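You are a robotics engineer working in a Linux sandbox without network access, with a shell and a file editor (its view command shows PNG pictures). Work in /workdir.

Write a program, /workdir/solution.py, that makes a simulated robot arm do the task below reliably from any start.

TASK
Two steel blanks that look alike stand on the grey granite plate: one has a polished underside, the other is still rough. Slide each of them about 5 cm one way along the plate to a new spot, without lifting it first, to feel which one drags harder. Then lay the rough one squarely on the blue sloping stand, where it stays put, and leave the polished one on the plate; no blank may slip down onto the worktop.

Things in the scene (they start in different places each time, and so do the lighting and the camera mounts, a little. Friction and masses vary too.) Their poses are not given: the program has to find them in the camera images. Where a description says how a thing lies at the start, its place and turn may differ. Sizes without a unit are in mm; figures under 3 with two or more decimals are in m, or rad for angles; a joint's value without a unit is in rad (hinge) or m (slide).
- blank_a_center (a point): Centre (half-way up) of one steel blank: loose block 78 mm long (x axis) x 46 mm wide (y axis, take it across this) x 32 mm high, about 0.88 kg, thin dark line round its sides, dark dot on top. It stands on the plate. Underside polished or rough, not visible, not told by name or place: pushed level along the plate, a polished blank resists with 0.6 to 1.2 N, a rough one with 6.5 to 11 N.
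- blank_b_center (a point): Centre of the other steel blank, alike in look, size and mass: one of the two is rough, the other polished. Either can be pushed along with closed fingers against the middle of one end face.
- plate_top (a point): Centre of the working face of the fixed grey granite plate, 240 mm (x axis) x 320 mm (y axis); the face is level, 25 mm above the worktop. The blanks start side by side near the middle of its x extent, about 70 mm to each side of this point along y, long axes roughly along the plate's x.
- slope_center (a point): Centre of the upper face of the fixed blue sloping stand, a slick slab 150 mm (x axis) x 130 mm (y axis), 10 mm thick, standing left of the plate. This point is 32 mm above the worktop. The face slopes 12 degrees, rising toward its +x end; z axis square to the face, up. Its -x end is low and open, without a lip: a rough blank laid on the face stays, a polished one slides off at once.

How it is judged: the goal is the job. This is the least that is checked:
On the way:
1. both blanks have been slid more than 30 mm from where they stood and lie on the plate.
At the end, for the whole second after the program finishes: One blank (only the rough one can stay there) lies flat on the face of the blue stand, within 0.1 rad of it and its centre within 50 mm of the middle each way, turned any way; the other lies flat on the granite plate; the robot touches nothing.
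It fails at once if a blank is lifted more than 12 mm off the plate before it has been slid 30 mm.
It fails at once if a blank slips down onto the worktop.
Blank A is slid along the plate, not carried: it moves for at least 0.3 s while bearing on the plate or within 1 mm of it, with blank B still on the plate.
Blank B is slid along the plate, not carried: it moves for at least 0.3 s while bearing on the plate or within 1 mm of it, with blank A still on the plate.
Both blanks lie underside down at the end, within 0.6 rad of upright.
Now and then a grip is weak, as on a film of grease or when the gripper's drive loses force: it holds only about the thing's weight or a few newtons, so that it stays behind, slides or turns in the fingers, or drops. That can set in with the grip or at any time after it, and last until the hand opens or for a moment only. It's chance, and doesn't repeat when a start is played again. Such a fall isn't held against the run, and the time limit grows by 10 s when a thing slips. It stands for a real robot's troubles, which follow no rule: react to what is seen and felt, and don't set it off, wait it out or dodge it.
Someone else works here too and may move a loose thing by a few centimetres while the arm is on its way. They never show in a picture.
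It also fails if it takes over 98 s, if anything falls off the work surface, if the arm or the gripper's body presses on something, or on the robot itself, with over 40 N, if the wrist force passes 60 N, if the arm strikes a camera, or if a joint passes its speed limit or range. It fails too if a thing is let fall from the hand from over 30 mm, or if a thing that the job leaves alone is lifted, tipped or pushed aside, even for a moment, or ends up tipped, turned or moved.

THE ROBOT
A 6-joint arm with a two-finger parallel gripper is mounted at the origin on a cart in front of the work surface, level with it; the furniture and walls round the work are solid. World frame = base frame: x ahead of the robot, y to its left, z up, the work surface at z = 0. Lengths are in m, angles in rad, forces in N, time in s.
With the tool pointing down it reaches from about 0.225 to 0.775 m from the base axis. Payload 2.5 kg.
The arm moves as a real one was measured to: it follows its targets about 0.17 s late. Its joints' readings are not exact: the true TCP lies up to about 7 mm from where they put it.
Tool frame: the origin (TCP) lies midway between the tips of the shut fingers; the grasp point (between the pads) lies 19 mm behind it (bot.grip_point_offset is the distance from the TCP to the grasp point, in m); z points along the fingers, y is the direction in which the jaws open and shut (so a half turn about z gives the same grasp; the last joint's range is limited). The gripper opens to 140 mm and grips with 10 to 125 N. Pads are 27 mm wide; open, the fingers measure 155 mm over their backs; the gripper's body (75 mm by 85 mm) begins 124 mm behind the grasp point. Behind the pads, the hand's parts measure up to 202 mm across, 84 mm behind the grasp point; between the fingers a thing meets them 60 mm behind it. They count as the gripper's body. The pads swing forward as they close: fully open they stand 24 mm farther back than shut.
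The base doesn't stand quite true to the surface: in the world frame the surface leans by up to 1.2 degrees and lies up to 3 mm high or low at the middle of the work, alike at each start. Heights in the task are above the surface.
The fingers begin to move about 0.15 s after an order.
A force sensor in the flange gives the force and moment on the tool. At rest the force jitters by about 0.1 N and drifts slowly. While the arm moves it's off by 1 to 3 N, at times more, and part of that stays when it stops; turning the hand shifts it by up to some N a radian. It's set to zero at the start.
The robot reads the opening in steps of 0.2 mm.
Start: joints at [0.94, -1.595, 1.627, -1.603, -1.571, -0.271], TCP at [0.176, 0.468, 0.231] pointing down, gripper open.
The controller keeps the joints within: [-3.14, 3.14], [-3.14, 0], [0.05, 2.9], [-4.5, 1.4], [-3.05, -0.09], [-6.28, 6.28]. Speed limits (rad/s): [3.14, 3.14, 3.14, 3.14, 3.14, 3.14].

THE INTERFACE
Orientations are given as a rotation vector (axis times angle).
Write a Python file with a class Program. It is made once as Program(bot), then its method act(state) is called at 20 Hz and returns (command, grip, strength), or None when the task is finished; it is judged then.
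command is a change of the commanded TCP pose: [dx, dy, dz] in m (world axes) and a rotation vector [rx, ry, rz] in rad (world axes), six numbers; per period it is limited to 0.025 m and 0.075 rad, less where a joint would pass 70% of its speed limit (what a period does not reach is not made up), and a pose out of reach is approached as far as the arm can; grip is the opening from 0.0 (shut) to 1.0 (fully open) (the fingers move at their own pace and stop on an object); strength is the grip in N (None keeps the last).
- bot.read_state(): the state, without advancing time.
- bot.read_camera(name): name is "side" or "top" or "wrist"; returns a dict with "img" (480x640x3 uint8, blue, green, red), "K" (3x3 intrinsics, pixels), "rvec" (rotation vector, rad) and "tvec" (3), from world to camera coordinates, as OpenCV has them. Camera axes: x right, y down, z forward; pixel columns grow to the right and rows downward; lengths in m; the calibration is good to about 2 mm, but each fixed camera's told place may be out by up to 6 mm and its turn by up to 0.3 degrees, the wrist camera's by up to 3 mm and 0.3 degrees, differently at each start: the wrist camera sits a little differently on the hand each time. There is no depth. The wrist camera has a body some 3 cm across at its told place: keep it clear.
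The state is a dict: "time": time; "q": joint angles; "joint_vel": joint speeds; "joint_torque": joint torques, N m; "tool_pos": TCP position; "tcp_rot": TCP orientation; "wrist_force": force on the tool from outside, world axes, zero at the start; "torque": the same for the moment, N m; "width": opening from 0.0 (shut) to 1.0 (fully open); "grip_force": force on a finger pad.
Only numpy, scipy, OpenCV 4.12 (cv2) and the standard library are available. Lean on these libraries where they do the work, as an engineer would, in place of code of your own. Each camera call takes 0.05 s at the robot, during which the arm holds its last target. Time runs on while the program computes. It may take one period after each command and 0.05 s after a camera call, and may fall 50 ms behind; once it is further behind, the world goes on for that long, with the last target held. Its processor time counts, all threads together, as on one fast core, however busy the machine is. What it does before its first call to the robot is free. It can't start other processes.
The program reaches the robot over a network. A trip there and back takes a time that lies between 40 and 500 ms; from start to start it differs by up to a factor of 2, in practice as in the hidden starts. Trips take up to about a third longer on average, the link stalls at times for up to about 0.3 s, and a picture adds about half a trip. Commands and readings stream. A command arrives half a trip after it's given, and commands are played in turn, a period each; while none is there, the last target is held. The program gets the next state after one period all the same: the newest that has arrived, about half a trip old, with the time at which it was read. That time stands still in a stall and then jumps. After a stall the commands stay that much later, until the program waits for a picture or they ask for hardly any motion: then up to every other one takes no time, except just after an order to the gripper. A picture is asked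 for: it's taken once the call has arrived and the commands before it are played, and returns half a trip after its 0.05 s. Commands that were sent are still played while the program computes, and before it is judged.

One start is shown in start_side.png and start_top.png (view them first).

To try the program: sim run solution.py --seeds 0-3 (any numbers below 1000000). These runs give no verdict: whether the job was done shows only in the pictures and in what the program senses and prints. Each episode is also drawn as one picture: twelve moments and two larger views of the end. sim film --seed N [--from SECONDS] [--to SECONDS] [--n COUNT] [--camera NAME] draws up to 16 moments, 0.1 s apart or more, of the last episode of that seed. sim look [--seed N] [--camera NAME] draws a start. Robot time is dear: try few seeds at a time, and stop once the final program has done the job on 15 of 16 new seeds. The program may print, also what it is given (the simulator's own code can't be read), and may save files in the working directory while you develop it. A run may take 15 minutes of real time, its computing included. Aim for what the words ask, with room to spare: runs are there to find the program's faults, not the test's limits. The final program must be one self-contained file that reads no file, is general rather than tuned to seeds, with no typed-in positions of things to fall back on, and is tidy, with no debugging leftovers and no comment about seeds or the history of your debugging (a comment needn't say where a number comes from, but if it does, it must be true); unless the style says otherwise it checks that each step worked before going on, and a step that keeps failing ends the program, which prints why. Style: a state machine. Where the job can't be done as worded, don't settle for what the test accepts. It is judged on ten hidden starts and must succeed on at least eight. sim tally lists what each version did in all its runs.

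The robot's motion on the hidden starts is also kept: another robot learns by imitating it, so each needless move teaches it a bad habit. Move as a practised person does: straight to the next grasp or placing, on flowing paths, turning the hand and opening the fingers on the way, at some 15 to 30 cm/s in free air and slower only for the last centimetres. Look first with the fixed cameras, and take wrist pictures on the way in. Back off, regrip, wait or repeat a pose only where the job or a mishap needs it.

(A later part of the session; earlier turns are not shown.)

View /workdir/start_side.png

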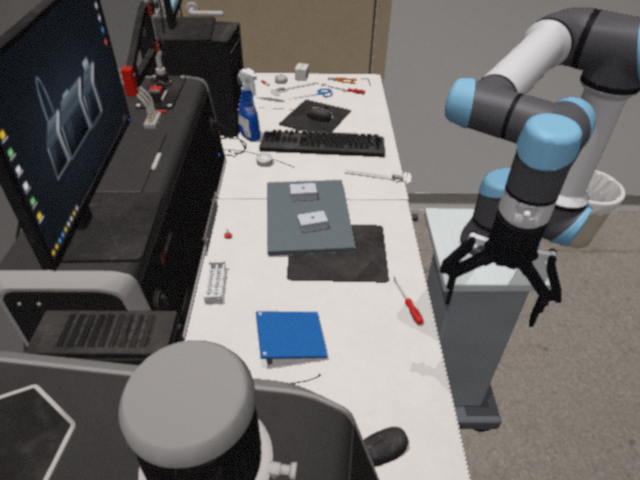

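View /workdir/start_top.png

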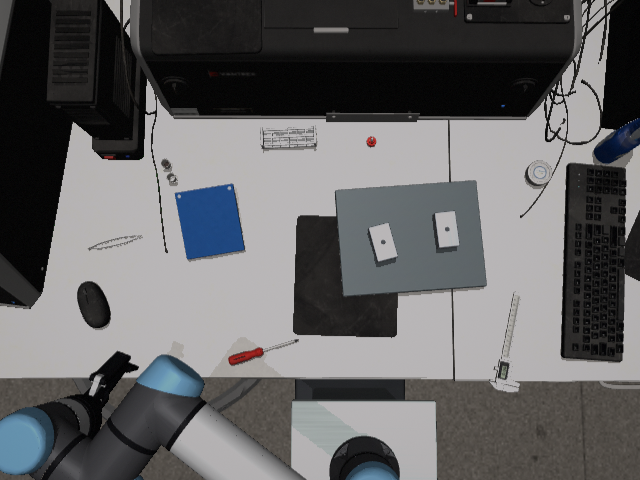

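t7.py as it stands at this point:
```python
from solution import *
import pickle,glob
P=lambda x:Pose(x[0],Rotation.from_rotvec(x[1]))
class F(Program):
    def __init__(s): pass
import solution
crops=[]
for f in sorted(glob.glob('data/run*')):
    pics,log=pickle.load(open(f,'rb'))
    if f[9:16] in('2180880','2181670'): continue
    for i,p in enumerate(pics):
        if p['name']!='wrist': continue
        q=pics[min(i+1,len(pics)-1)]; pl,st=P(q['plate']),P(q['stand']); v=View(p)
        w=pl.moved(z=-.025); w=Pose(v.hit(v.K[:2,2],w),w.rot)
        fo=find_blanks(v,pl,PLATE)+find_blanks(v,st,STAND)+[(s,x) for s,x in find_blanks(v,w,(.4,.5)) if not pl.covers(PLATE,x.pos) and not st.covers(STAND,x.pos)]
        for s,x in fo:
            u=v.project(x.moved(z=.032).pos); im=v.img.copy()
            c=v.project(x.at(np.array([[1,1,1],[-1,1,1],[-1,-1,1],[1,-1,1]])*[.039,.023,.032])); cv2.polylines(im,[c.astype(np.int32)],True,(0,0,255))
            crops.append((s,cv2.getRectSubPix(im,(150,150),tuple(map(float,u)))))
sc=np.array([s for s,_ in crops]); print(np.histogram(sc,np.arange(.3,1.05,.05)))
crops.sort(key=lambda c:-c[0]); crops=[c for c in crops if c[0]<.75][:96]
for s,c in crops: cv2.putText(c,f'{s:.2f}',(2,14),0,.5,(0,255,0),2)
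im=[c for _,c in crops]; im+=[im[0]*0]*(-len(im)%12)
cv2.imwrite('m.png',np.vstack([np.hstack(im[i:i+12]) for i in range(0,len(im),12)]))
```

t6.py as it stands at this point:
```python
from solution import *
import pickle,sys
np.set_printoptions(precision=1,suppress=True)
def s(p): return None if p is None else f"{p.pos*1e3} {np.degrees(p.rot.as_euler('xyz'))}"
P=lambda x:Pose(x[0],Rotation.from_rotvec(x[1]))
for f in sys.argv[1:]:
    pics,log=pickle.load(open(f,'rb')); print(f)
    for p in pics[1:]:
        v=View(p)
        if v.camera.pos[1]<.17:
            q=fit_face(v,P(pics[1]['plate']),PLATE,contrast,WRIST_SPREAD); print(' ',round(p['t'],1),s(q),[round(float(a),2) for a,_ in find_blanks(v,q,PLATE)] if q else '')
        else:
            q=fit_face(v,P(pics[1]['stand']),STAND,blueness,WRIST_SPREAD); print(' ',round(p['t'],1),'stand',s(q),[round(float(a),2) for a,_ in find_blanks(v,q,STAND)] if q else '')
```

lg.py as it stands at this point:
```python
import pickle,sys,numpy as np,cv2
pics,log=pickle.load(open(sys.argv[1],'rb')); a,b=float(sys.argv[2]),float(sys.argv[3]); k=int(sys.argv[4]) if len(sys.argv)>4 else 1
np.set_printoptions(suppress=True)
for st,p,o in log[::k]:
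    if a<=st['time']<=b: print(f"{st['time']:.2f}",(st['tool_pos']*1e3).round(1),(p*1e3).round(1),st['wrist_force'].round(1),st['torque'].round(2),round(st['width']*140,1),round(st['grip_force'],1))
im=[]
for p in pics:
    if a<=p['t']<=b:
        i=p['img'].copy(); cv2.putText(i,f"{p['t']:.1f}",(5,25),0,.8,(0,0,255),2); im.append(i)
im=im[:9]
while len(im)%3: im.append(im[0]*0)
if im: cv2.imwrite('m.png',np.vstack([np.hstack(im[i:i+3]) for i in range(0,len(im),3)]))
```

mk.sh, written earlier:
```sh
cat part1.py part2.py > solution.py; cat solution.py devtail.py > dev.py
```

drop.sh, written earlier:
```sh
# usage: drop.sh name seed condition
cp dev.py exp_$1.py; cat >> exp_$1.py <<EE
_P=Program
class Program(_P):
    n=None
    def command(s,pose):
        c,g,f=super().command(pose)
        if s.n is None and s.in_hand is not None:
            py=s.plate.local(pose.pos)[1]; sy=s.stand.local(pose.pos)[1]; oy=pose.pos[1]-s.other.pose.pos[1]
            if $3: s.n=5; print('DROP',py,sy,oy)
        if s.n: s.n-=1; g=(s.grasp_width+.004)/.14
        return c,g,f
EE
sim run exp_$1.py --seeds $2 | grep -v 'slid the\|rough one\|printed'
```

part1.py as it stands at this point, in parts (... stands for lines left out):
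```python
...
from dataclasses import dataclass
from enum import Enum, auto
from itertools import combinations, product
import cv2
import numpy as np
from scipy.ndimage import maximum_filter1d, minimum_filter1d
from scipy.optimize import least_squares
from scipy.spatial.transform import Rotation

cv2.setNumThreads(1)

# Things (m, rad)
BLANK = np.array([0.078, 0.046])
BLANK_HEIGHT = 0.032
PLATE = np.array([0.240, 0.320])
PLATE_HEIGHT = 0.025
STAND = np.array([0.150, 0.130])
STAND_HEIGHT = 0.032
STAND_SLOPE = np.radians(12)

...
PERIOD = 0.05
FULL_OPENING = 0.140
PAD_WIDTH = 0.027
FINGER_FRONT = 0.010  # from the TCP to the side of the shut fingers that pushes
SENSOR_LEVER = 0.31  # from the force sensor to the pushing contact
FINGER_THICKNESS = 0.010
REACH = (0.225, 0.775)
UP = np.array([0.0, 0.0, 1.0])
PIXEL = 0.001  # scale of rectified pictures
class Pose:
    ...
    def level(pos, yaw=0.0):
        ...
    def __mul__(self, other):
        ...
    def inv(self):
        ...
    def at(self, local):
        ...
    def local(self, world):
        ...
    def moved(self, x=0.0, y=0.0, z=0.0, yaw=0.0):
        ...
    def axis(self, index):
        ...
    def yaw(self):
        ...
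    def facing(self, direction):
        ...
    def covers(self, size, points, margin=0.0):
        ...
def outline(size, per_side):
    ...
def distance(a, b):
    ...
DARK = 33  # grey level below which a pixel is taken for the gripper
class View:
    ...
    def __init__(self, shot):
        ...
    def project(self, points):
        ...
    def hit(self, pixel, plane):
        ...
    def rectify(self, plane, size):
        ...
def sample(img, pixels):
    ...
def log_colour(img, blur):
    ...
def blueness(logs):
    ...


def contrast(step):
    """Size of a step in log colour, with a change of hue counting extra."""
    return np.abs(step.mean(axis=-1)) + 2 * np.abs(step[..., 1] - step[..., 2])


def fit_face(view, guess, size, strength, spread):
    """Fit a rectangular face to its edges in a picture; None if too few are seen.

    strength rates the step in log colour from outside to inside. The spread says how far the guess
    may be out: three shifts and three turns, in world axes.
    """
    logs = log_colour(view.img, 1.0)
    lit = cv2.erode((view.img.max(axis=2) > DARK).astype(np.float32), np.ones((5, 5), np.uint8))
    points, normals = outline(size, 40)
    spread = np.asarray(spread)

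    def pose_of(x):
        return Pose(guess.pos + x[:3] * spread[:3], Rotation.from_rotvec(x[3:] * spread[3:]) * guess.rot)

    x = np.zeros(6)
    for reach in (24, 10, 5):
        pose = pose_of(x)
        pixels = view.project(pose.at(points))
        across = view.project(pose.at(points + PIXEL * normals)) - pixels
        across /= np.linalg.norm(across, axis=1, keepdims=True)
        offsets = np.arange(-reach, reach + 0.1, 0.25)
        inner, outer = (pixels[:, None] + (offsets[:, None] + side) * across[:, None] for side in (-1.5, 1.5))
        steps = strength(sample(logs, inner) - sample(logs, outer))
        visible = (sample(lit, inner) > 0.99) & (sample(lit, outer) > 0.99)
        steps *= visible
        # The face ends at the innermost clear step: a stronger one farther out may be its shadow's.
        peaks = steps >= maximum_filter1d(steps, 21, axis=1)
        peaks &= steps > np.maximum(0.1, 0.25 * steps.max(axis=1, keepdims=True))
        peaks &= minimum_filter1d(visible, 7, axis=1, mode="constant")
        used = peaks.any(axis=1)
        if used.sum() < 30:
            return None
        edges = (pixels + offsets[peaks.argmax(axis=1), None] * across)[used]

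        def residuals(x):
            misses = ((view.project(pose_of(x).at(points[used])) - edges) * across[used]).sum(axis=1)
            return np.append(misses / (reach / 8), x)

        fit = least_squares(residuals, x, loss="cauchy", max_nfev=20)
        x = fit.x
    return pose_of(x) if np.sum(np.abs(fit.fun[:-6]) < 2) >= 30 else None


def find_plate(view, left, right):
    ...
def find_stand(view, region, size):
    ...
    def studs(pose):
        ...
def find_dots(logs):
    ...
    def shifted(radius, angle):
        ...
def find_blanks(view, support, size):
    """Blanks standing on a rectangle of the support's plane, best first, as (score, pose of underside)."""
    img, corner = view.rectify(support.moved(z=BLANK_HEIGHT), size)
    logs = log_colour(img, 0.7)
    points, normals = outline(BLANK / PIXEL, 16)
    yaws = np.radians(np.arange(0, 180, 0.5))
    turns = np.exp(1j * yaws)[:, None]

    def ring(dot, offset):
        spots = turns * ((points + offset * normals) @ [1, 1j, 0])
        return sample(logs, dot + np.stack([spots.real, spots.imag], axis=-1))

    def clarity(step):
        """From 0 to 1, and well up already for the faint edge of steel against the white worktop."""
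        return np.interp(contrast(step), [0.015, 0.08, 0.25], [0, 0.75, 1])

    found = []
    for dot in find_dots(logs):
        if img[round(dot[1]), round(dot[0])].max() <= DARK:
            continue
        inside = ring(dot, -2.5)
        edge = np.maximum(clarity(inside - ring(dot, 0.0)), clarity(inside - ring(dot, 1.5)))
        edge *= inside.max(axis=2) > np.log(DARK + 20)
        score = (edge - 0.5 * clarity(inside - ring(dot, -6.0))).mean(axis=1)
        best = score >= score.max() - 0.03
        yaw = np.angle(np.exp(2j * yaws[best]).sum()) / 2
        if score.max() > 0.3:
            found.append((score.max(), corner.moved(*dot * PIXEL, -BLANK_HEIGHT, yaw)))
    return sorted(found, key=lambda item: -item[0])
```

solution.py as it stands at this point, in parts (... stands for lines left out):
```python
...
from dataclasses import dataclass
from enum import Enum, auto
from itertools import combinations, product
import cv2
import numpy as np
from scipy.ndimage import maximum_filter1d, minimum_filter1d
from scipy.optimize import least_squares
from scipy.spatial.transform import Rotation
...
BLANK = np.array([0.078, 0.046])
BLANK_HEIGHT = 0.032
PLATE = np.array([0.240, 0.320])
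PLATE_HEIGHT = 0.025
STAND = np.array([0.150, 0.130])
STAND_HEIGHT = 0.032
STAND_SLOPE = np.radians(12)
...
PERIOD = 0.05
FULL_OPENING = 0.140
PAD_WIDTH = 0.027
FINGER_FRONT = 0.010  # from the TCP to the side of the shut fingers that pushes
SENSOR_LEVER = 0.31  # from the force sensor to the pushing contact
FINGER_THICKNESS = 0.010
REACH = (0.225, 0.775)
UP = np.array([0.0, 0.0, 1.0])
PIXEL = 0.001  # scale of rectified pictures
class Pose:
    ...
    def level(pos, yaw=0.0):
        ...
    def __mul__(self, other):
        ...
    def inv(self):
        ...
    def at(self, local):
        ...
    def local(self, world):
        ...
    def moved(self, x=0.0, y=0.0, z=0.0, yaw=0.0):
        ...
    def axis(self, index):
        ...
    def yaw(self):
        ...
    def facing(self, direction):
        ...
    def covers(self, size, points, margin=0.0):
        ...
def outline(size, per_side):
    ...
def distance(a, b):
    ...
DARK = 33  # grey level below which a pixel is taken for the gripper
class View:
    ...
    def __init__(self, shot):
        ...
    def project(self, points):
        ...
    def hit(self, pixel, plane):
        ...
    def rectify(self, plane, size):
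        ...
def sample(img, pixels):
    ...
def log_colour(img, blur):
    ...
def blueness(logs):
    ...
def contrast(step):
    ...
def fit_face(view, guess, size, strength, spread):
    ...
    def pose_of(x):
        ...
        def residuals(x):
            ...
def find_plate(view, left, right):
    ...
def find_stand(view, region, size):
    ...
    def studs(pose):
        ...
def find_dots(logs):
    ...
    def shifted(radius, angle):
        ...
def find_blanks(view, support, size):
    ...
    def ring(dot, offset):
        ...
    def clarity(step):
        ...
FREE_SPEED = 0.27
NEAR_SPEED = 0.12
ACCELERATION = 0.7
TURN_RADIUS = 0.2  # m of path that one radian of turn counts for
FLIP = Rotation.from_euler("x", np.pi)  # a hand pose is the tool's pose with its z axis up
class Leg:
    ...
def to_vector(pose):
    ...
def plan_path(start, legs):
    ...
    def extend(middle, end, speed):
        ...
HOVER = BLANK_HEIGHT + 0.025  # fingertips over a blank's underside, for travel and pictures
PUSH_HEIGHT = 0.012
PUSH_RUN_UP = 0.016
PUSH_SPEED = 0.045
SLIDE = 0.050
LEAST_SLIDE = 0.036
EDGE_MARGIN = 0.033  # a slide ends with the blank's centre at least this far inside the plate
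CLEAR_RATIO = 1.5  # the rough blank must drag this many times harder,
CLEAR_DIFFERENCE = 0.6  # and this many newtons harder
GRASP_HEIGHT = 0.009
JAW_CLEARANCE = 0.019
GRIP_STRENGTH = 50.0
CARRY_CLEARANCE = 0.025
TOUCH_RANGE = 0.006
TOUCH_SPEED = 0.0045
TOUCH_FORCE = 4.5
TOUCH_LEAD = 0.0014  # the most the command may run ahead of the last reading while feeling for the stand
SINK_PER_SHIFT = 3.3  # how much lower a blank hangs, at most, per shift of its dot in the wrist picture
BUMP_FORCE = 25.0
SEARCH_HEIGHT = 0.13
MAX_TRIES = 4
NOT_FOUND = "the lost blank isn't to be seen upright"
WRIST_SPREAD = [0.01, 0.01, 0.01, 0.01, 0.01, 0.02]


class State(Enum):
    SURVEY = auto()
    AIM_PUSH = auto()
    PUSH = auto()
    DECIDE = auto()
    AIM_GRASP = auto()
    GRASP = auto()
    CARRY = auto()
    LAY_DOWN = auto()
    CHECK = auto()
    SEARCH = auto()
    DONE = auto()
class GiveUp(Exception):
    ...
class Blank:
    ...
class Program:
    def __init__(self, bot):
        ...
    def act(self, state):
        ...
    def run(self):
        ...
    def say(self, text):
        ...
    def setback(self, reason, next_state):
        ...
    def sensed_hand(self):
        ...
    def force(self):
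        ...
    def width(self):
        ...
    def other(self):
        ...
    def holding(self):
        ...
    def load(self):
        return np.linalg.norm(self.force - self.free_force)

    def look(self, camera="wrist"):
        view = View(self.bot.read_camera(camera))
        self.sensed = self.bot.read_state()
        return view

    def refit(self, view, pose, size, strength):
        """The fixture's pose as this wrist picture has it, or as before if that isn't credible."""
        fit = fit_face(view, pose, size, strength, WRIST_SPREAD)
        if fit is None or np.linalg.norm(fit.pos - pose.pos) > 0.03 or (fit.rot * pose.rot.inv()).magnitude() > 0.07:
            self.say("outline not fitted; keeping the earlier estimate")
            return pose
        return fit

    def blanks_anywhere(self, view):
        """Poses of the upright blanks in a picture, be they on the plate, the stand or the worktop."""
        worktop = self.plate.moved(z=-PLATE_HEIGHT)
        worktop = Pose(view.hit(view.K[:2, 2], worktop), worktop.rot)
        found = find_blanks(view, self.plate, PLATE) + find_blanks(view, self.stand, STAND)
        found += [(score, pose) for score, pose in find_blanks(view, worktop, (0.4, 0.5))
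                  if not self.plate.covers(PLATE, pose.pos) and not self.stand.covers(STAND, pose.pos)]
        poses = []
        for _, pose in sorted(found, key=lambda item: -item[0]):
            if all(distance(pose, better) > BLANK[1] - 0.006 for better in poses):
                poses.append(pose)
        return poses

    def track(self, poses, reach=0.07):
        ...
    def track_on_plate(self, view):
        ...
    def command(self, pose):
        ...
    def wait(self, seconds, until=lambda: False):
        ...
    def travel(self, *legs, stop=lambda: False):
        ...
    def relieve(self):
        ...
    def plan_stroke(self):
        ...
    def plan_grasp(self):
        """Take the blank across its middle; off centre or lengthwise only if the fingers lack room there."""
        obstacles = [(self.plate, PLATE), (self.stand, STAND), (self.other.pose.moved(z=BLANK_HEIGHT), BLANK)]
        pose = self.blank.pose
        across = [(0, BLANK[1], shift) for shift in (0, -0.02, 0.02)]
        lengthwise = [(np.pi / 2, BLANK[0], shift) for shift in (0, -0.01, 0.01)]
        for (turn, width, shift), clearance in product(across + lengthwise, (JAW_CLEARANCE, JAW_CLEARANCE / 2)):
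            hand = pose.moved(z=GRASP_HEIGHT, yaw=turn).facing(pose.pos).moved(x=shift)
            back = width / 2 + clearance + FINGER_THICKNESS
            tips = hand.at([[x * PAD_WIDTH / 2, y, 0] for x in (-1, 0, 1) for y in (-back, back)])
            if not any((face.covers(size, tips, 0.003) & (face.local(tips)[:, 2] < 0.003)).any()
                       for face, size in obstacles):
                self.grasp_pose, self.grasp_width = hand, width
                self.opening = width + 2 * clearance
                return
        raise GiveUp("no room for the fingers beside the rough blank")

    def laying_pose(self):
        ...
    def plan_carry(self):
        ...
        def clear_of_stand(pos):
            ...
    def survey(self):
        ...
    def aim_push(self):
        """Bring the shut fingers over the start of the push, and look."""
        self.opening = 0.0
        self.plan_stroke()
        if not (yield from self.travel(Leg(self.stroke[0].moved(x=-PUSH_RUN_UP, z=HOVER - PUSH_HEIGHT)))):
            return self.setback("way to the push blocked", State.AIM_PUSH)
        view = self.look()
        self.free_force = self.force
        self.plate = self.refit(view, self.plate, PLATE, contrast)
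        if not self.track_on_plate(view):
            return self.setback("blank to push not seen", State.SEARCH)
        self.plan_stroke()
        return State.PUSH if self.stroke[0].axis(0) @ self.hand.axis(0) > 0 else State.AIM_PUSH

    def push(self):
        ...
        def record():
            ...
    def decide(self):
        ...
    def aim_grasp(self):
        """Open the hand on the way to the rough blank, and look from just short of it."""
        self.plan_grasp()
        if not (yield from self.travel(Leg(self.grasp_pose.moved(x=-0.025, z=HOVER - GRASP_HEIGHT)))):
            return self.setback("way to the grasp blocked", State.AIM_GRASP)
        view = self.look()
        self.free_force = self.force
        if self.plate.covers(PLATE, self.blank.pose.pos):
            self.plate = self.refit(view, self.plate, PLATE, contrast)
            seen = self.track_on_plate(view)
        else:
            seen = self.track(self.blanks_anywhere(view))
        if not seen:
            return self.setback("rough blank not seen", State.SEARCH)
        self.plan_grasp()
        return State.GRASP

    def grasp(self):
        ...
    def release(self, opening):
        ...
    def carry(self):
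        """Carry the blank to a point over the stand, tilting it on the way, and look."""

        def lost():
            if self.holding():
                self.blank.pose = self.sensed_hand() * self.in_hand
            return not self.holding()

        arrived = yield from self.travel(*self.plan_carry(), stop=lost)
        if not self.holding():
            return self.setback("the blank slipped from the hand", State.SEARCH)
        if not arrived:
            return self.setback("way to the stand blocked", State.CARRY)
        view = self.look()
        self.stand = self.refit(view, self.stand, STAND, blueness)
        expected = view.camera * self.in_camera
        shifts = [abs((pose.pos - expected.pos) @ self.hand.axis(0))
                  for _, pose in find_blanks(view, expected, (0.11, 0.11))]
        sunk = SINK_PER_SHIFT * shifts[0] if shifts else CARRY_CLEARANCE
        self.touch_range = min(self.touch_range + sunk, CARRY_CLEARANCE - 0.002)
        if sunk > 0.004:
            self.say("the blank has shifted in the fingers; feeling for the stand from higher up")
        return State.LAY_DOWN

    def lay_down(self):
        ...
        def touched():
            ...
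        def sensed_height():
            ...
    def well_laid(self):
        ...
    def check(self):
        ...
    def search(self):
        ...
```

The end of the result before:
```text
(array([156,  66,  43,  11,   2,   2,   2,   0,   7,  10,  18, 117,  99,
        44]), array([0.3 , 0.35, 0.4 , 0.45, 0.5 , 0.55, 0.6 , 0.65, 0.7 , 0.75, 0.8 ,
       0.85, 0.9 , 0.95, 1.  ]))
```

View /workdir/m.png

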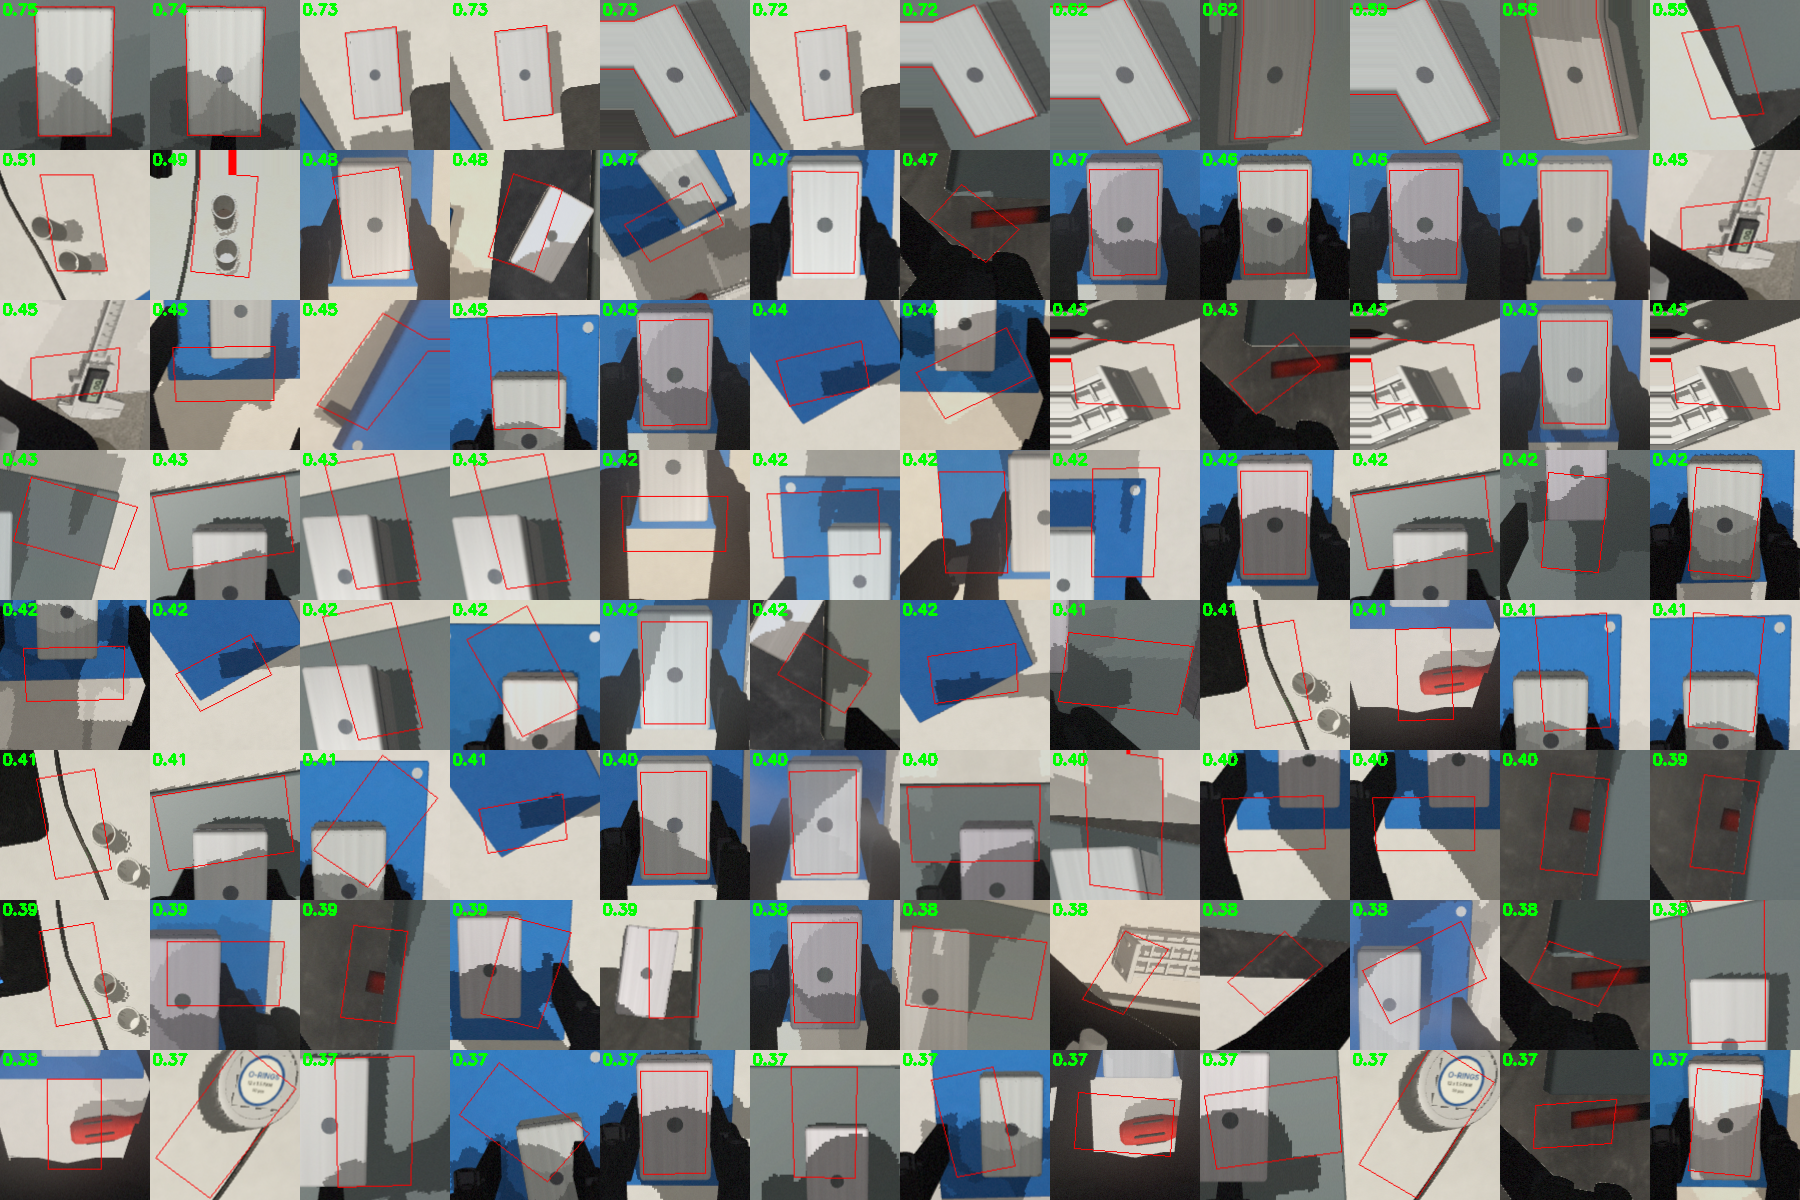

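```bash
cd /workdir; sed -i 's/score.max() > 0.3:/score.max() > 0.58:/' part1.py; sh mk.sh; python3 t4.py | cut -c1-75 | awk '{printf "%s | ",$0} NR%2==0{print ""}'; sh drop.sh a 2 "sy>-.16"; sh drop.sh c 8 "py>.172"; sed 's/product(across + lengthwise/product(lengthwise if self.setbacks else across/' -i dev.py; sh drop.sh d 3 "py>.185"; sh mk.sh
```

```text
0 20 [0.65, 0.63] [[20.0, 71.0], [8.0, -75.0]] [0.46 0.01 0.02] [0.06 0.49  | 1 -8 [0.59, 0.59] [[-6.0, 72.0], [22.0, -76.0]] [ 0.54 -0.06  0.02] [0.05 0 | 
2 20 [0.72, 0.71] [[10.0, 70.0], [22.0, -74.0]] [ 0.43 -0.15  0.02] [0.06 0 | 3 -13 [0.67, 0.65] [[15.0, 61.0], [9.0, -69.0]] [ 0.44 -0.09  0.02] [0.06 0 | 
4 -8 [0.75, 0.71] [[-5.0, 77.0], [5.0, -63.0]] [ 0.58 -0.1   0.02] [0.06 0. | 5 -2 [0.63, 0.63] [[-4.0, 60.0], [6.0, -76.0]] [ 0.52 -0.03  0.02] [0.05 0. | 
6 6 [0.72, 0.71] [[20.0, 63.0], [-6.0, -79.0]] [ 0.45 -0.12  0.02] [0.05 0. | 7 -11 [0.67, 0.66] [[0.0, 63.0], [-12.0, -61.0]] [ 0.47 -0.01  0.02] [0.06  | 
8 -10 [0.7, 0.68] [[-9.0, 62.0], [1.0, -66.0]] [ 0.55 -0.06  0.02] [0.05 0. | 9 18 [0.68, 0.68] [[6.0, 64.0], [2.0, -60.0]] [ 0.51 -0.01  0.02] [0.05 0.4 | 
10 -7 [0.7, 0.68] [[-10.0, 77.0], [-14.0, -69.0]] [0.44 0.03 0.02] [0.05 0. | 11 -10 [0.82, 0.81] [[12.0, 64.0], [-10.0, -76.0]] [ 0.56 -0.19  0.02] [0.0 | 
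12 -16 [0.69, 0.68] [[-15.0, 71.0], [-5.0, -63.0]] [ 0.55 -0.1   0.02] [0.0 | 13 12 [0.64, 0.62] [[-3.0, 76.0], [-17.0, -66.0]] [ 0.59 -0.18  0.02] [0.05 | 
14 12 [0.68, 0.67] [[4.0, 73.0], [16.0, -77.0]] [ 0.52 -0.14  0.02] [0.05 0 | 15 4 [0.67, 0.67] [[-18.0, 63.0], [-12.0, -69.0]] [0.48 0.04 0.02] [0.05 0. | 
16 17 [0.68, 0.67] [[-0.0, 72.0], [-8.0, -70.0]] [ 0.5  -0.06  0.02] [0.04  | 17 5 [0.68, 0.67] [[-3.0, 65.0], [-13.0, -67.0]] [ 0.45 -0.06  0.02] [0.06  | 
18 -3 [0.63, 0.6] [[2.0, 58.0], [-2.0, -62.0]] [0.46 0.05 0.02] [0.05 0.34  | 19 -18 [0.63, 0.62] [[11.0, 60.0], [5.0, -60.0]] [ 0.56 -0.1   0.02] [0.05  | 
20 -1 [0.69, 0.67] [[4.0, 69.0], [18.0, -67.0]] [ 0.49 -0.    0.02] [0.05 0 | 21 8 [0.63, 0.63] [[8.0, 68.0], [-8.0, -82.0]] [ 0.53 -0.06  0.02] [0.05 0. | 
22 -12 [0.72, 0.71] [[13.0, 69.0], [17.0, -61.0]] [ 0.52 -0.13  0.02] [0.05 | 23 17 [0.69, 0.68] [[-13.0, 76.0], [13.0, -62.0]] [ 0.55 -0.11  0.02] [0.05 | 
24 6 [0.67, 0.65] [[7.0, 80.0], [-1.0, -70.0]] [ 0.47 -0.08  0.02] [0.05 0. | 25 -13 [0.7, 0.67] [[-16.0, 77.0], [-8.0, -77.0]] [ 0.5  -0.17  0.02] [0.05 | 
26 -19 [0.72, 0.71] [[-14.0, 62.0], [0.0, -78.0]] [ 0.53 -0.05  0.02] [0.05 | 27 2 [0.74, 0.71] [[-8.0, 72.0], [-8.0, -80.0]] [ 0.58 -0.17  0.02] [0.05 0 | 
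28 22 [0.74, 0.72] [[-15.0, 72.0], [1.0, -72.0]] [ 0.58 -0.11  0.02] [0.05  | 29 10 [0.68, 0.68] [[13.0, 75.0], [17.0, -75.0]] [ 0.5  -0.09  0.02] [0.05  | 
30 -2 [0.62, 0.61] [[10.0, 67.0], [10.0, -79.0]] [ 0.55 -0.09  0.02] [0.05  | 31 17 [0.62, 0.58] [[-15.0, 80.0], [7.0, -58.0]] [ 0.55 -0.05  0.02] [0.05  | 
32 8 [0.68, 0.67] [[14.0, 68.0], [18.0, -76.0]] [ 0.52 -0.05  0.02] [0.05 0 | 33 12 [0.68, 0.67] [[5.0, 63.0], [5.0, -67.0]] [ 0.55 -0.05  0.02] [0.05 0. | 
34 -12 [0.74, 0.72] [[-8.0, 77.0], [-12.0, -73.0]] [ 0.48 -0.17  0.02] [0.0 | 35 19 [0.68, 0.67] [[-9.0, 67.0], [15.0, -63.0]] [ 0.54 -0.13  0.02] [0.06  | 
36 6 [0.64, 0.64] [[13.0, 69.0], [-11.0, -63.0]] [ 0.56 -0.16  0.02] [0.06  | 37 7 [0.71, 0.69] [[-1.0, 69.0], [-15.0, -71.0]] [ 0.58 -0.16  0.02] [0.05  | 
38 -12 [0.68, 0.67] [[16.0, 70.0], [-16.0, -66.0]] [ 0.53 -0.12  0.02] [0.0 | 39 4 [0.67, 0.65] [[18.0, 62.0], [14.0, -64.0]] [ 0.43 -0.1   0.02] [0.05 0 | 
40 -21 [0.75, 0.74] [[5.0, 71.0], [-13.0, -61.0]] [ 0.54 -0.02  0.02] [0.05 | 41 -14 [0.7, 0.69] [[2.0, 71.0], [2.0, -65.0]] [0.53 0.03 0.02] [0.05 0.4   | 
42 13 [0.66, 0.65] [[12.0, 77.0], [-4.0, -71.0]] [ 0.5  -0.13  0.02] [0.05  | 43 6 [0.66, 0.63] [[6.0, 76.0], [-2.0, -76.0]] [ 0.49 -0.1   0.02] [0.05 0. | 
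44 14 [0.64, 0.63] [[-8.0, 60.0], [-0.0, -76.0]] [ 0.55 -0.1   0.02] [0.05  | 45 3 [0.64, 0.64] [[15.0, 66.0], [-9.0, -66.0]] [ 0.45 -0.08  0.02] [0.06 0 | 
46 5 [0.63, 0.63] [[18.0, 58.0], [-16.0, -80.0]] [ 0.54 -0.07  0.02] [0.06  | 47 -22 [0.68, 0.66] [[11.0, 64.0], [-3.0, -78.0]] [0.49 0.12 0.02] [0.05 0. | 
48 19 [0.69, 0.65] [[-3.0, 80.0], [5.0, -66.0]] [ 0.51 -0.17  0.02] [0.06 0 | 49 10 [0.68, 0.67] [[-1.0, 64.0], [9.0, -70.0]] [ 0.54 -0.12  0.02] [0.06 0 | 
50 -2 [0.68, 0.66] [[8.0, 75.0], [-8.0, -71.0]] [ 0.52 -0.06  0.02] [0.06 0 | 51 7 [0.77, 0.75] [[-1.0, 71.0], [-1.0, -69.0]] [ 0.5  -0.16  0.02] [0.05 0 | 
52 17 [0.68, 0.67] [[1.0, 76.0], [-7.0, -66.0]] [ 0.46 -0.11  0.02] [0.05 0 | 53 -8 [0.67, 0.67] [[-3.0, 78.0], [17.0, -78.0]] [ 0.52 -0.01  0.02] [0.05  | 
54 8 [0.72, 0.72, 0.64] [[16.0, 60.0], [16.0, -74.0]] [0.43 0.01 0.02] [0.0 | 55 18 [0.72, 0.71] [[-10.0, 75.0], [-6.0, -73.0]] [ 0.5  -0.03  0.02] [0.05 | 
56 -8 [0.7, 0.69] [[-11.0, 73.0], [-11.0, -77.0]] [ 0.42 -0.14  0.02] [0.06 | 57 14 [0.66, 0.64, 0.58] [[-6.0, 79.0], [16.0, -63.0]] [0.51 0.01 0.02] [0. | 
58 -16 [0.66, 0.65] [[10.0, 81.0], [-12.0, -59.0]] [ 0.51 -0.03  0.02] [0.0 | 59 10 [0.64, 0.64] [[22.0, 69.0], [-12.0, -71.0]] [ 0.53 -0.16  0.02] [0.05 | 
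60 21 [0.69, 0.67] [[5.0, 67.0], [15.0, -69.0]] [ 0.54 -0.05  0.02] [0.05 0 | 61 -5 [0.66, 0.65] [[-17.0, 68.0], [-17.0, -60.0]] [ 0.55 -0.06  0.02] [0.0 | 
62 -20 [0.72, 0.72] [[21.0, 73.0], [9.0, -79.0]] [ 0.55 -0.16  0.02] [0.04  | 63 -11 [0.71, 0.7] [[15.0, 67.0], [-15.0, -71.0]] [ 0.46 -0.1   0.02] [0.05 | 
64 23 [0.71, 0.69] [[-8.0, 77.0], [12.0, -71.0]] [ 0.46 -0.07  0.02] [0.05  | 65 -8 [0.71, 0.7] [[9.0, 78.0], [-19.0, -72.0]] [ 0.45 -0.11  0.02] [0.04 0 | 
seed 2: ran (30.46 s, 1.39 s of it while the program computed)
  peaks (forces smoothed over 0.04 s; joint_speed as a share of its limit): {'wrist_N': 13.09, 'joint_speed': 0.35}
    data/run_19230312507.pkl
    DROP 0.2738553458970392 -0.15632327033364388 0.3562826712574919
     17.5 s  the blank has shifted in the fingers; feeling for the stand from higher up
     17.5 s  the blank slipped from the hand; going to SEARCH
     19.0 s  the left blank is 136 mm from its expected place
     27.4 s  touched the stand +2.4 mm from the expected height
     29.0 s  the blank lies -3, -0 mm from the middle of the stand
     29.0 s  done: the rough blank lies on the stand
seed 2 drawn, picture: /workdir/pics/film_34_2.png
1 run
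seed 8: ran (29.82 s, 1.24 s of it while the program computed)
  peaks (forces smoothed over 0.04 s; joint_speed as a share of its limit): {'wrist_N': 29.69, 'joint_speed': 0.37}
    data/run_19257733331.pkl
    DROP 0.17553325256004718 -0.17803859694295238 0.10194275698300366
     16.2 s  the blank slipped from the hand; going to SEARCH
     17.9 s  the right blank is 41 mm from its expected place
     26.9 s  touched the stand -1.2 mm from the expected height
     28.4 s  the blank lies -0, +0 mm from the middle of the stand
     28.4 s  done: the rough blank lies on the stand
seed 8 drawn, picture: /workdir/pics/film_35_8.png
1 run
seed 3: ran (34.27 s, 1.43 s of it while the program computed)
  peaks (forces smoothed over 0.04 s; joint_speed as a share of its limit): {'wrist_N': 10.64, 'joint_speed': 0.41}
    data/run_19283900231.pkl
    DROP 0.1949764059937491 -0.25559466128753255 0.2812663416454542
     15.4 s  the blank slipped from the hand; going to SEARCH
     16.8 s  the left blank is 47 mm from its expected place
     20.8 s  the blank slipped from the hand; going to SEARCH
     31.4 s  touched the stand -0.4 mm from the expected height
     32.8 s  the blank lies -3, +0 mm from the middle of the stand
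     32.8 s  done: the rough blank lies on the stand
seed 3 drawn, picture: /workdir/pics/film_36_3.png
1 run
```

```bash
cd /workdir; python3 - <<'E'
s=open('part1.py').read()
def rep(a,b):
    global s
    assert a in s,a
    s=s.replace(a,b)
rep("inside = ring(dot, -2.5)","inside = ring(dot, -inset)")
rep("ring(dot, -6.0)","ring(dot, -inset - 3.5)")
rep("    yaws = np.radians(np.arange(0, 180, 0.5))\n","    inset = 1.2 + 1.8 * support.local(view.camera.pos)[2] / view.K[0, 0] / PIXEL  # clear of the edge's blur\n    yaws = np.radians(np.arange(180))\n")
open('part1.py','w').write(s)
s=open('part2.py').read()
rep('''        sunk = SINK''','''        if not shifts and self.free_force[2] - self.force[2] < BLANK_WEIGHT / 2:
            return self.setback("the blank slipped from the hand", State.SEARCH)
        sunk = SINK''')
open('part2.py','w').write(s)
E
sed -i 's/^# Things (m, rad)/# Things (m, rad, N)/; s/^BLANK_HEIGHT = 0.032/&\nBLANK_WEIGHT = 8.6/' part1.py; sh mk.sh; python3 t4.py | cut -d']' -f1 | awk '{printf "%s | ",$0} NR%5==0{print ""}'; python3 t7.py
cp dev.py exp.py; cat >> exp.py <<'E'
_P=Program
class Program(_P):
    off=[(.03,.012,.15),(-.01,-.03,-.2),(.02,.028,.1)]
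    def fake(s):
        if s.off:
            x,y,a=s.off.pop(0); s.blank.pose=s.blank.pose.moved(x,y,0,a)
    def aim_push(s):
        s.fake(); return (yield from super().aim_push())
    def aim_grasp(s):
        s.fake(); return (yield from super().aim_grasp())
E
sim run exp.py --seeds 6,113
```

```text
0 20 [0.99, 0.99, 0.58 | 1 -8 [0.97, 0.96 | 2 20 [0.99, 0.99 | 3 -13 [0.99, 0.98 | 4 -8 [0.99, 0.99 | 
5 -2 [0.97, 0.97 | 6 6 [0.94, 0.94 | 7 -11 [1.0, 0.99 | 8 -10 [0.97, 0.97 | 9 18 [1.0, 0.99 | 
10 -7 [0.98, 0.98 | 11 -10 [0.98, 0.98 | 12 -16 [0.99, 0.99 | 13 12 [0.99, 0.98 | 14 12 [1.0, 0.98 | 
15 4 [0.99, 0.98 | 16 17 [0.95, 0.93 | 17 5 [0.97, 0.97 | 18 -3 [0.96, 0.96 | 19 -18 [0.98, 0.96 | 
20 -1 [1.0, 1.0 | 21 8 [0.99, 0.98 | 22 -12 [1.0, 0.99 | 23 17 [0.98, 0.98 | 24 6 [0.98, 0.97 | 
25 -13 [0.99, 0.99 | 26 -19 [0.99, 0.98 | 27 2 [0.98, 0.98 | 28 22 [0.99, 0.99 | 29 10 [1.0, 0.99 | 
30 -2 [0.97, 0.96 | 31 17 [0.97, 0.95 | 32 8 [0.99, 0.98, 0.59 | 33 12 [0.99, 0.99 | 34 -12 [0.98, 0.98 | 
35 19 [0.99, 0.99 | 36 6 [0.98, 0.97 | 37 7 [1.0, 0.99 | 38 -12 [0.98, 0.98 | 39 4 [0.99, 0.98 | 
40 -21 [0.98, 0.98 | 41 -14 [0.99, 0.98 | 42 13 [0.99, 0.99 | 43 6 [0.98, 0.98 | 44 14 [0.97, 0.97, 0.58 | 
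45 3 [1.0, 0.99 | 46 5 [0.99, 0.98 | 47 -22 [0.99, 0.99 | 48 19 [0.99, 0.99 | 49 10 [1.0, 0.99 | 
50 -2 [0.95, 0.95 | 51 7 [0.99, 0.97 | 52 17 [0.96, 0.94 | 53 -8 [0.99, 0.99 | 54 8 [0.98, 0.98, 0.72 | 
55 18 [1.0, 1.0 | 56 -8 [0.97, 0.97 | 57 14 [0.97, 0.97, 0.68 | 58 -16 [0.99, 0.99 | 59 10 [0.99, 0.99 | 
60 21 [0.99, 0.98 | 61 -5 [0.96, 0.94 | 62 -20 [1.0, 0.99 | 63 -11 [1.0, 1.0 | 64 23 [0.99, 0.99 | 
65 -8 [1.0, 0.99 | (array([  0,   0,   0,   0,   0,   0,   2,   0,   6,   3,  23, 115, 121,
        79]), array([0.3 , 0.35, 0.4 , 0.45, 0.5 , 0.55, 0.6 , 0.65, 0.7 , 0.75, 0.8 ,
       0.85, 0.9 , 0.95, 1.  ]))
seed 6: ran (26.22 s, 0.68 s of it while the program computed)
  peaks (forces smoothed over 0.04 s; joint_speed as a share of its limit): {'wrist_N': 10.94, 'joint_speed': 0.4}
  printed:
    data/run_19375340827.pkl
      4.9 s  the left blank is 29 mm from its expected place
      8.4 s  the left blank is 29 mm from its expected place
     10.9 s  slid the left blank 48 mm, drag 0.8 N
     12.7 s  the right blank is 34 mm from its expected place
     15.4 s  slid the right blank 48 mm, drag 4.1 N
     15.4 s  the right blank is the rough one
     23.4 s  touched the stand +1.7 mm from the expected height
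     24.8 s  the blank lies -1, -1 mm from the middle of the stand
     24.8 s  done: the rough blank lies on the stand
seed 113: ran (23.68 s, 0.69 s of it while the program computed)
  peaks (forces smoothed over 0.04 s; joint_speed as a share of its limit): {'wrist_N': 24.04, 'joint_speed': 0.2}
  printed:
    data/run_19375339494.pkl
      4.5 s  the left blank is 35 mm from its expected place
      7.2 s  slid the left blank 51 mm, drag 4.4 N
      9.2 s  the right blank is 31 mm from its expected place
     11.9 s  slid the right blank 51 mm, drag 1.1 N
     11.9 s  the left blank is the rough one
     13.9 s  outline not fitted; keeping the earlier estimate
     13.9 s  the left blank is 36 mm from its expected place
     20.6 s  touched the stand +0.3 mm from the expected height
     22.2 s  the blank lies -0, -1 mm from the middle of the stand
     22.2 s  done: the rough blank lies on the stand
seed 6 drawn, picture: /workdir/pics/film_38_6.png
seed 113 drawn, picture: /workdir/pics/film_38_113.png
2 run
```

```bash
cd /workdir; python3 t6.py data/run_19375339494.pkl; python3 lg.py data/run_19375339494.pkl 8 16 1000; python3 t6.py data/run_1[89]???????*.pkl | grep -v stand | awk '/None/||/data/' | grep -B1 None
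```

View /workdir/m.png

```text
data/run_19375339494.pkl
  4.5 [ 584.8 -176.    30.4] [-1.1 -0.3  2.7] [0.94, 0.79]
  7.2 [ 584.8 -175.5   29.6] [-1.4 -0.1  2.7] [0.88, 0.88]
  9.2 [ 584.4 -177.3   27.7] [-1.2  0.4  2.6] [0.96, 0.92]
  11.9 [ 584.1 -175.8   28.3] [-1.6  0.1  2.6] [0.83, 0.82]
  13.9 [ 585.  -165.4   15.6] [-11.1  -0.3   2.7] [0.67, 0.66]
  15.5 [ 585.9 -177.1   31.6] [-0.3 -0.3  2.6] [0.91, 0.72]
  18.0 stand [535.6 268.6  30. ] [ -1.9 -12.2  15. ] []
  22.2 stand [535.7 268.3  29.8] [ -0.9 -11.8  15. ] [0.97]
data/run_19283900231.pkl
  18.7 None 
  20.1 None 
  26.1 None
```

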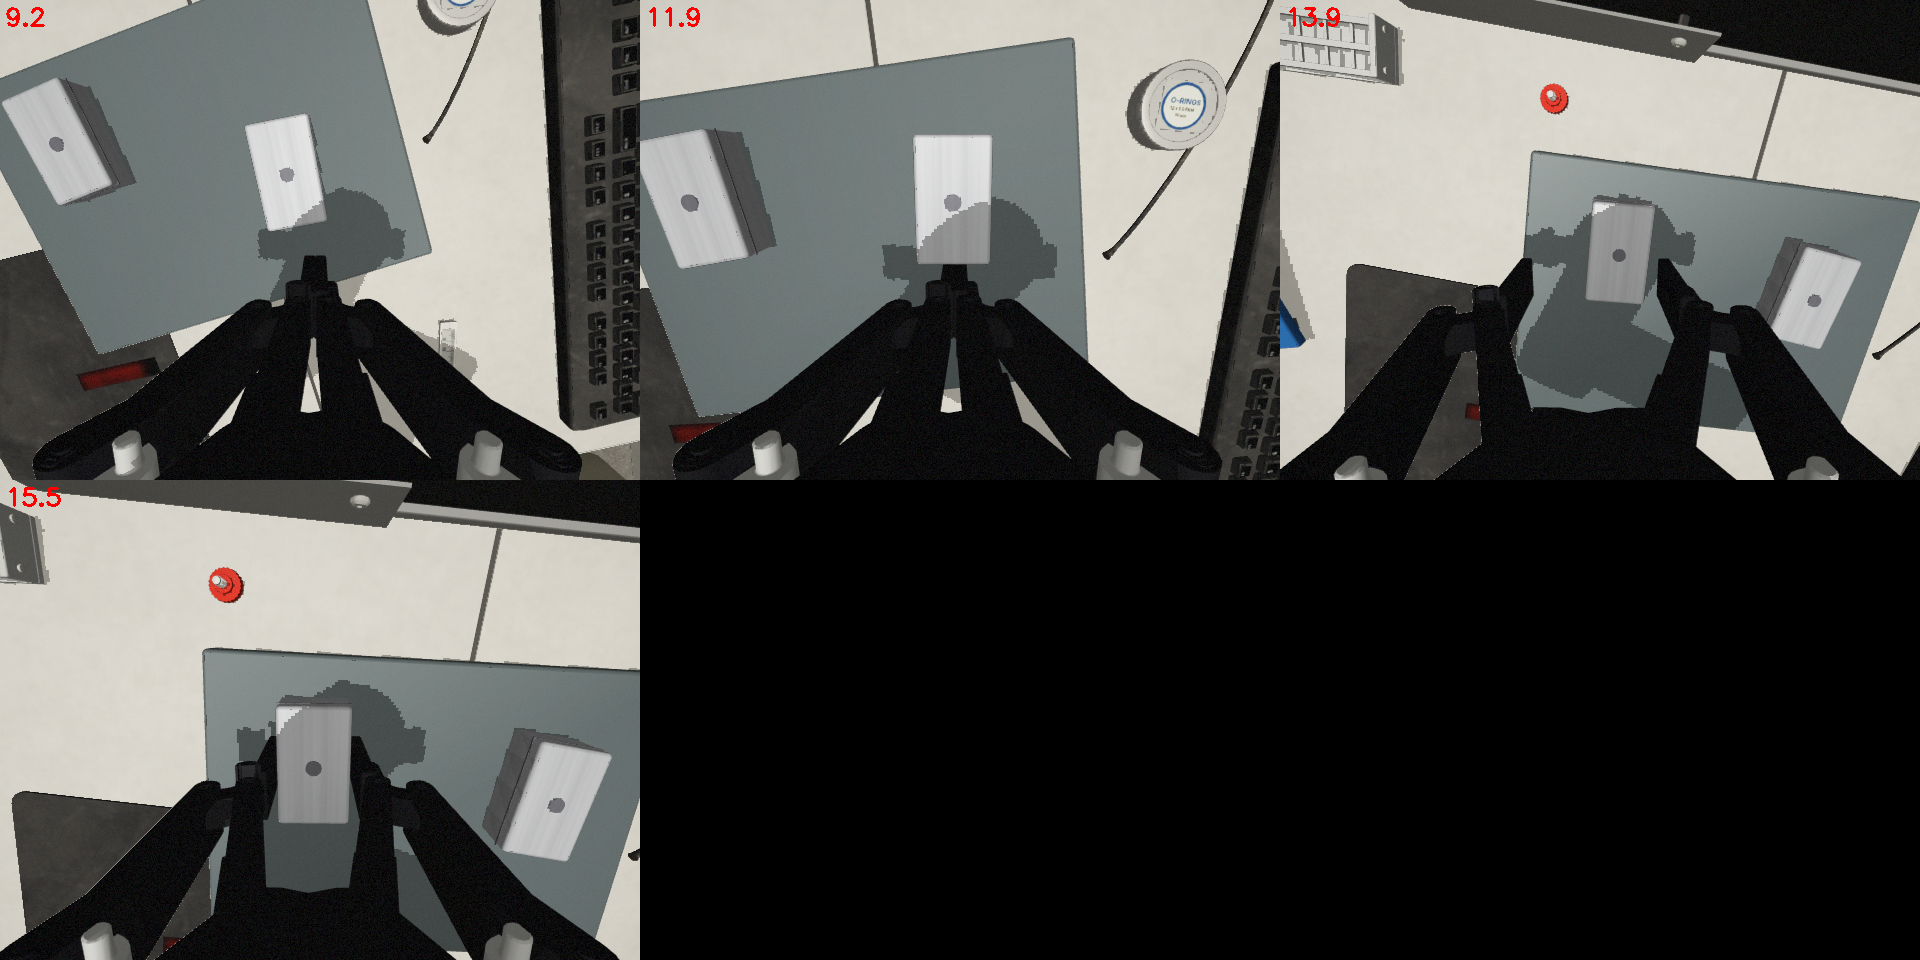

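```bash
cd /workdir; python3 - <<'E'
s=open('part1.py').read()
def rep(a,b):
    global s
    assert a in s,a
    s=s.replace(a,b)
rep("def fit_face(view, guess, size, strength, spread):","def fit_face(view, guess, size, strength, spread):")
rep("    for reach in (24, 10, 5):","    widest = np.clip(2 * spread[0] * view.K[0, 0] / view.camera.local(guess.pos)[2], 5, 24)\n    for reach in np.geomspace(widest, 5, 3):")
rep("""            return np.append(misses / (reach / 8), x)

        fit = least_squares(residuals, x, loss="cauchy", max_nfev=20)""","""            tempered = np.sign(misses) * np.sqrt(np.log1p((8 * misses / reach) ** 2))  # Cauchy loss on the edges only
            return np.append(tempered, x)

        fit = least_squares(residuals, x, max_nfev=20)""")
rep("np.abs(fit.fun[:-6]) < 2","np.abs(fit.fun[:-6]) < 1.3")
open('part1.py','w').write(s)
s=open('part2.py').read()
rep("WRIST_SPREAD = [0.01, 0.01, 0.01, 0.01, 0.01, 0.02]","""COARSE = np.array([0.01, 0.01, 0.01, 0.01, 0.01, 0.02])  # how far a pose from the top camera may be out
FINE = np.array([0.002, 0.002, 0.002, 0.006, 0.006, 0.006])  # and one from an earlier wrist picture""")
a=s.index("    def refit("); b=s.index("    def blanks_anywhere")
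s=s[:a]+'''    def refit(self, view, pose, size, strength, spread):
        """The fixture's pose as this wrist picture has it, or as before if that isn't credible."""
        fit = fit_face(view, pose, size, strength, spread)
        if fit is None or np.any(np.abs(np.append(fit.pos - pose.pos, (fit.rot * pose.rot.inv()).as_rotvec())) > 4 * spread):
            self.say("outline not fitted; keeping the earlier estimate")
            return pose
        return fit

'''+s[b:]
rep("""        self.plate = self.refit(view, self.plate, PLATE, contrast)
        if not""","""        self.plate = self.refit(view, self.plate, PLATE, contrast, COARSE)
        if not""")
rep("PLATE, contrast)","PLATE, contrast, FINE)")
rep("STAND, blueness)","STAND, blueness, COARSE)")
open('part2.py','w').write(s)
E
sh mk.sh; cat > t8.py <<'E'
from solution import *
import pickle,glob
np.set_printoptions(precision=1,suppress=True)
P=lambda x:Pose(x[0],Rotation.from_rotvec(x[1]))
def s(p): return 'None' if p is None else f"{p.pos[2]*1e3:.1f}{np.degrees(p.rot.as_euler('xyz'))[:2]}"
for f in sorted(glob.glob('data/run*')):
    pics,log=pickle.load(open(f,'rb'))
    if len(pics)<9 or f[9:16] in('2180880','2181670') or '19375340827' in f: continue
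    a=fit_face(View(pics[1]),P(pics[1]['plate']),PLATE,contrast,COARSE)
    b=fit_face(View(pics[3]),a,PLATE,contrast,COARSE)
    c=fit_face(View(pics[5]),b,PLATE,contrast,FINE)
    d=[fit_face(View(p),P(pics[1]['stand']),STAND,blueness,COARSE) for p in (pics[-2],pics[-1])] 
    print(f[9:-4],s(a),s(b),s(c),'|',*map(s,d))
E
python3 t8.py; python3 t4.py | grep -c None
```

```text
18791105525 29.3[-1.  -0.2] 28.9[-0.8 -0. ] 28.7[-0.6 -0. ] | 31.3[ -0.6 -11.5] 30.6[ -0.5 -11.9]
18791266948 25.2[-0.8 -0.3] 24.5[-1.  -0.1] 24.8[-0.7 -0.3] | 26.8[ -0.1 -11.6] 26.9[ -0.3 -11.4]
18852373880 28.1[-0.7 -0.1] 26.8[-1.   0.2] 27.5[-0.9 -0.1] | 30.8[ -0.8 -12.4] 30.8[ -0.9 -12.2]
18869170907 30.1[-0.7  0. ] 29.0[-0.9  0.1] 29.5[-1.  -0.1] | 30.4[ -0.1 -11.9] 30.4[ -0.7 -11.9]
18888222654 27.6[-1.3 -0.3] 26.9[-0.9 -0. ] 27.9[-0.7 -0.3] | 27.5[ -0.5 -12.1] 27.4[ -0.5 -12. ]
18907999999 30.6[-0.7 -0.2] 28.3[-0.7 -0.1] 27.8[-1.  -0.1] | 31.5[ -0.  -12.1] 31.6[ -0.  -12.1]
19039888814 27.6[-1.4 -0.3] 27.0[-0.9 -0.1] 27.9[-0.7 -0.3] | 27.3[ -0.2 -12.4] 27.6[ -0.4 -12.3]
19058715710 29.5[-0.3 -0.1] 27.3[-1.2 -0.1] 28.2[-1.  -0.2] | 30.1[ -0.1 -11.7] 29.8[ -0.6 -11.6]
19230312507 27.6[-1.4 -0.3] 27.0[-1. -0.] 27.7[-0.8 -0.3] | 28.1[ -0.6 -11.5] 28.1[ -0.6 -12.4]
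19257733331 30.0[-0.8 -0.2] 27.5[-0.7  0.2] 27.3[-1.   0.1] | 29.4[ -0.4 -11.9] 29.7[ -0.3 -12.2]
19283900231 30.1[-0.6 -0.1] 28.9[-0.9  0.2] 29.4[-0.9 -0.2] | 30.7[ -0.3 -12. ] 30.8[ -0.6 -12.2]
19375339494 30.7[-0.9 -0.3] 27.7[-1.2  0.4] 29.8[-1.3 -0.3] | 29.8[ -0.9 -11.9] 29.9[ -0.6 -11.8]
218088101 28.3[-0.6  0. ] 26.8[-1.   0.2] None | None None
218219170 30.0[-0.7 -0. ] 29.0[-0.9  0.1] 29.3[-1.2 -0.1] | 30.7[ -0.5 -12. ] 30.2[ -0.3 -12. ]
218219203 27.6[-1.5 -0.2] 26.9[-0.8 -0. ] 27.8[-0.8 -0.3] | 27.7[ -0.2 -11.7] 28.1[ -0.2 -12.1]
218219266 28.0[-0.9 -0. ] 26.6[-0.8  0.2] 27.5[-0.9 -0.1] | 30.5[ -0.6 -11.4] 29.8[ -0.3 -12.1]
218277087 29.3[-0.6 -0.1] 27.2[-1.1 -0.1] 28.2[-1.1 -0.3] | 30.3[ -0.8 -11.2] 29.9[ -0.4 -11.6]
218282750 30.7[-0.6 -0.3] 28.2[-0.6 -0.1] 27.8[-0.9 -0.1] | 29.6[ -0.7 -12. ] 30.1[ -0.3 -12.3]
218669592 29.3[-1.  -0.2] 28.9[-0.8 -0.1] 28.8[-0.6 -0.1] | 30.9[ -0.2 -12. ] 30.4[ -0.  -12.1]
218669678 29.2[-1.  -0.3] 28.0[-0.8 -0.2] 28.0[-1.1 -0.2] | 30.2[ -0.2 -12.1] 30.0[ -0.2 -12.2]
218669685 30.2[-0.9 -0.1] 27.6[-0.7  0.3] 27.3[-0.9  0.1] | 29.1[ -0.4 -11.8] 29.7[ -0.3 -12.1]
218687254 29.6[-1.1  0. ] 28.3[-0.8  0.1] 29.1[-1.  -0.3] | 31.2[ -0.3 -11.9] 31.0[ -0.6 -12.1]
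218687448 26.6[-0.7 -0.7] 25.9[-1.2 -0.6] 25.9[-0.7 -0.6] | 28.8[ -0.2 -12. ] 28.8[ -0.  -12.1]
0
```

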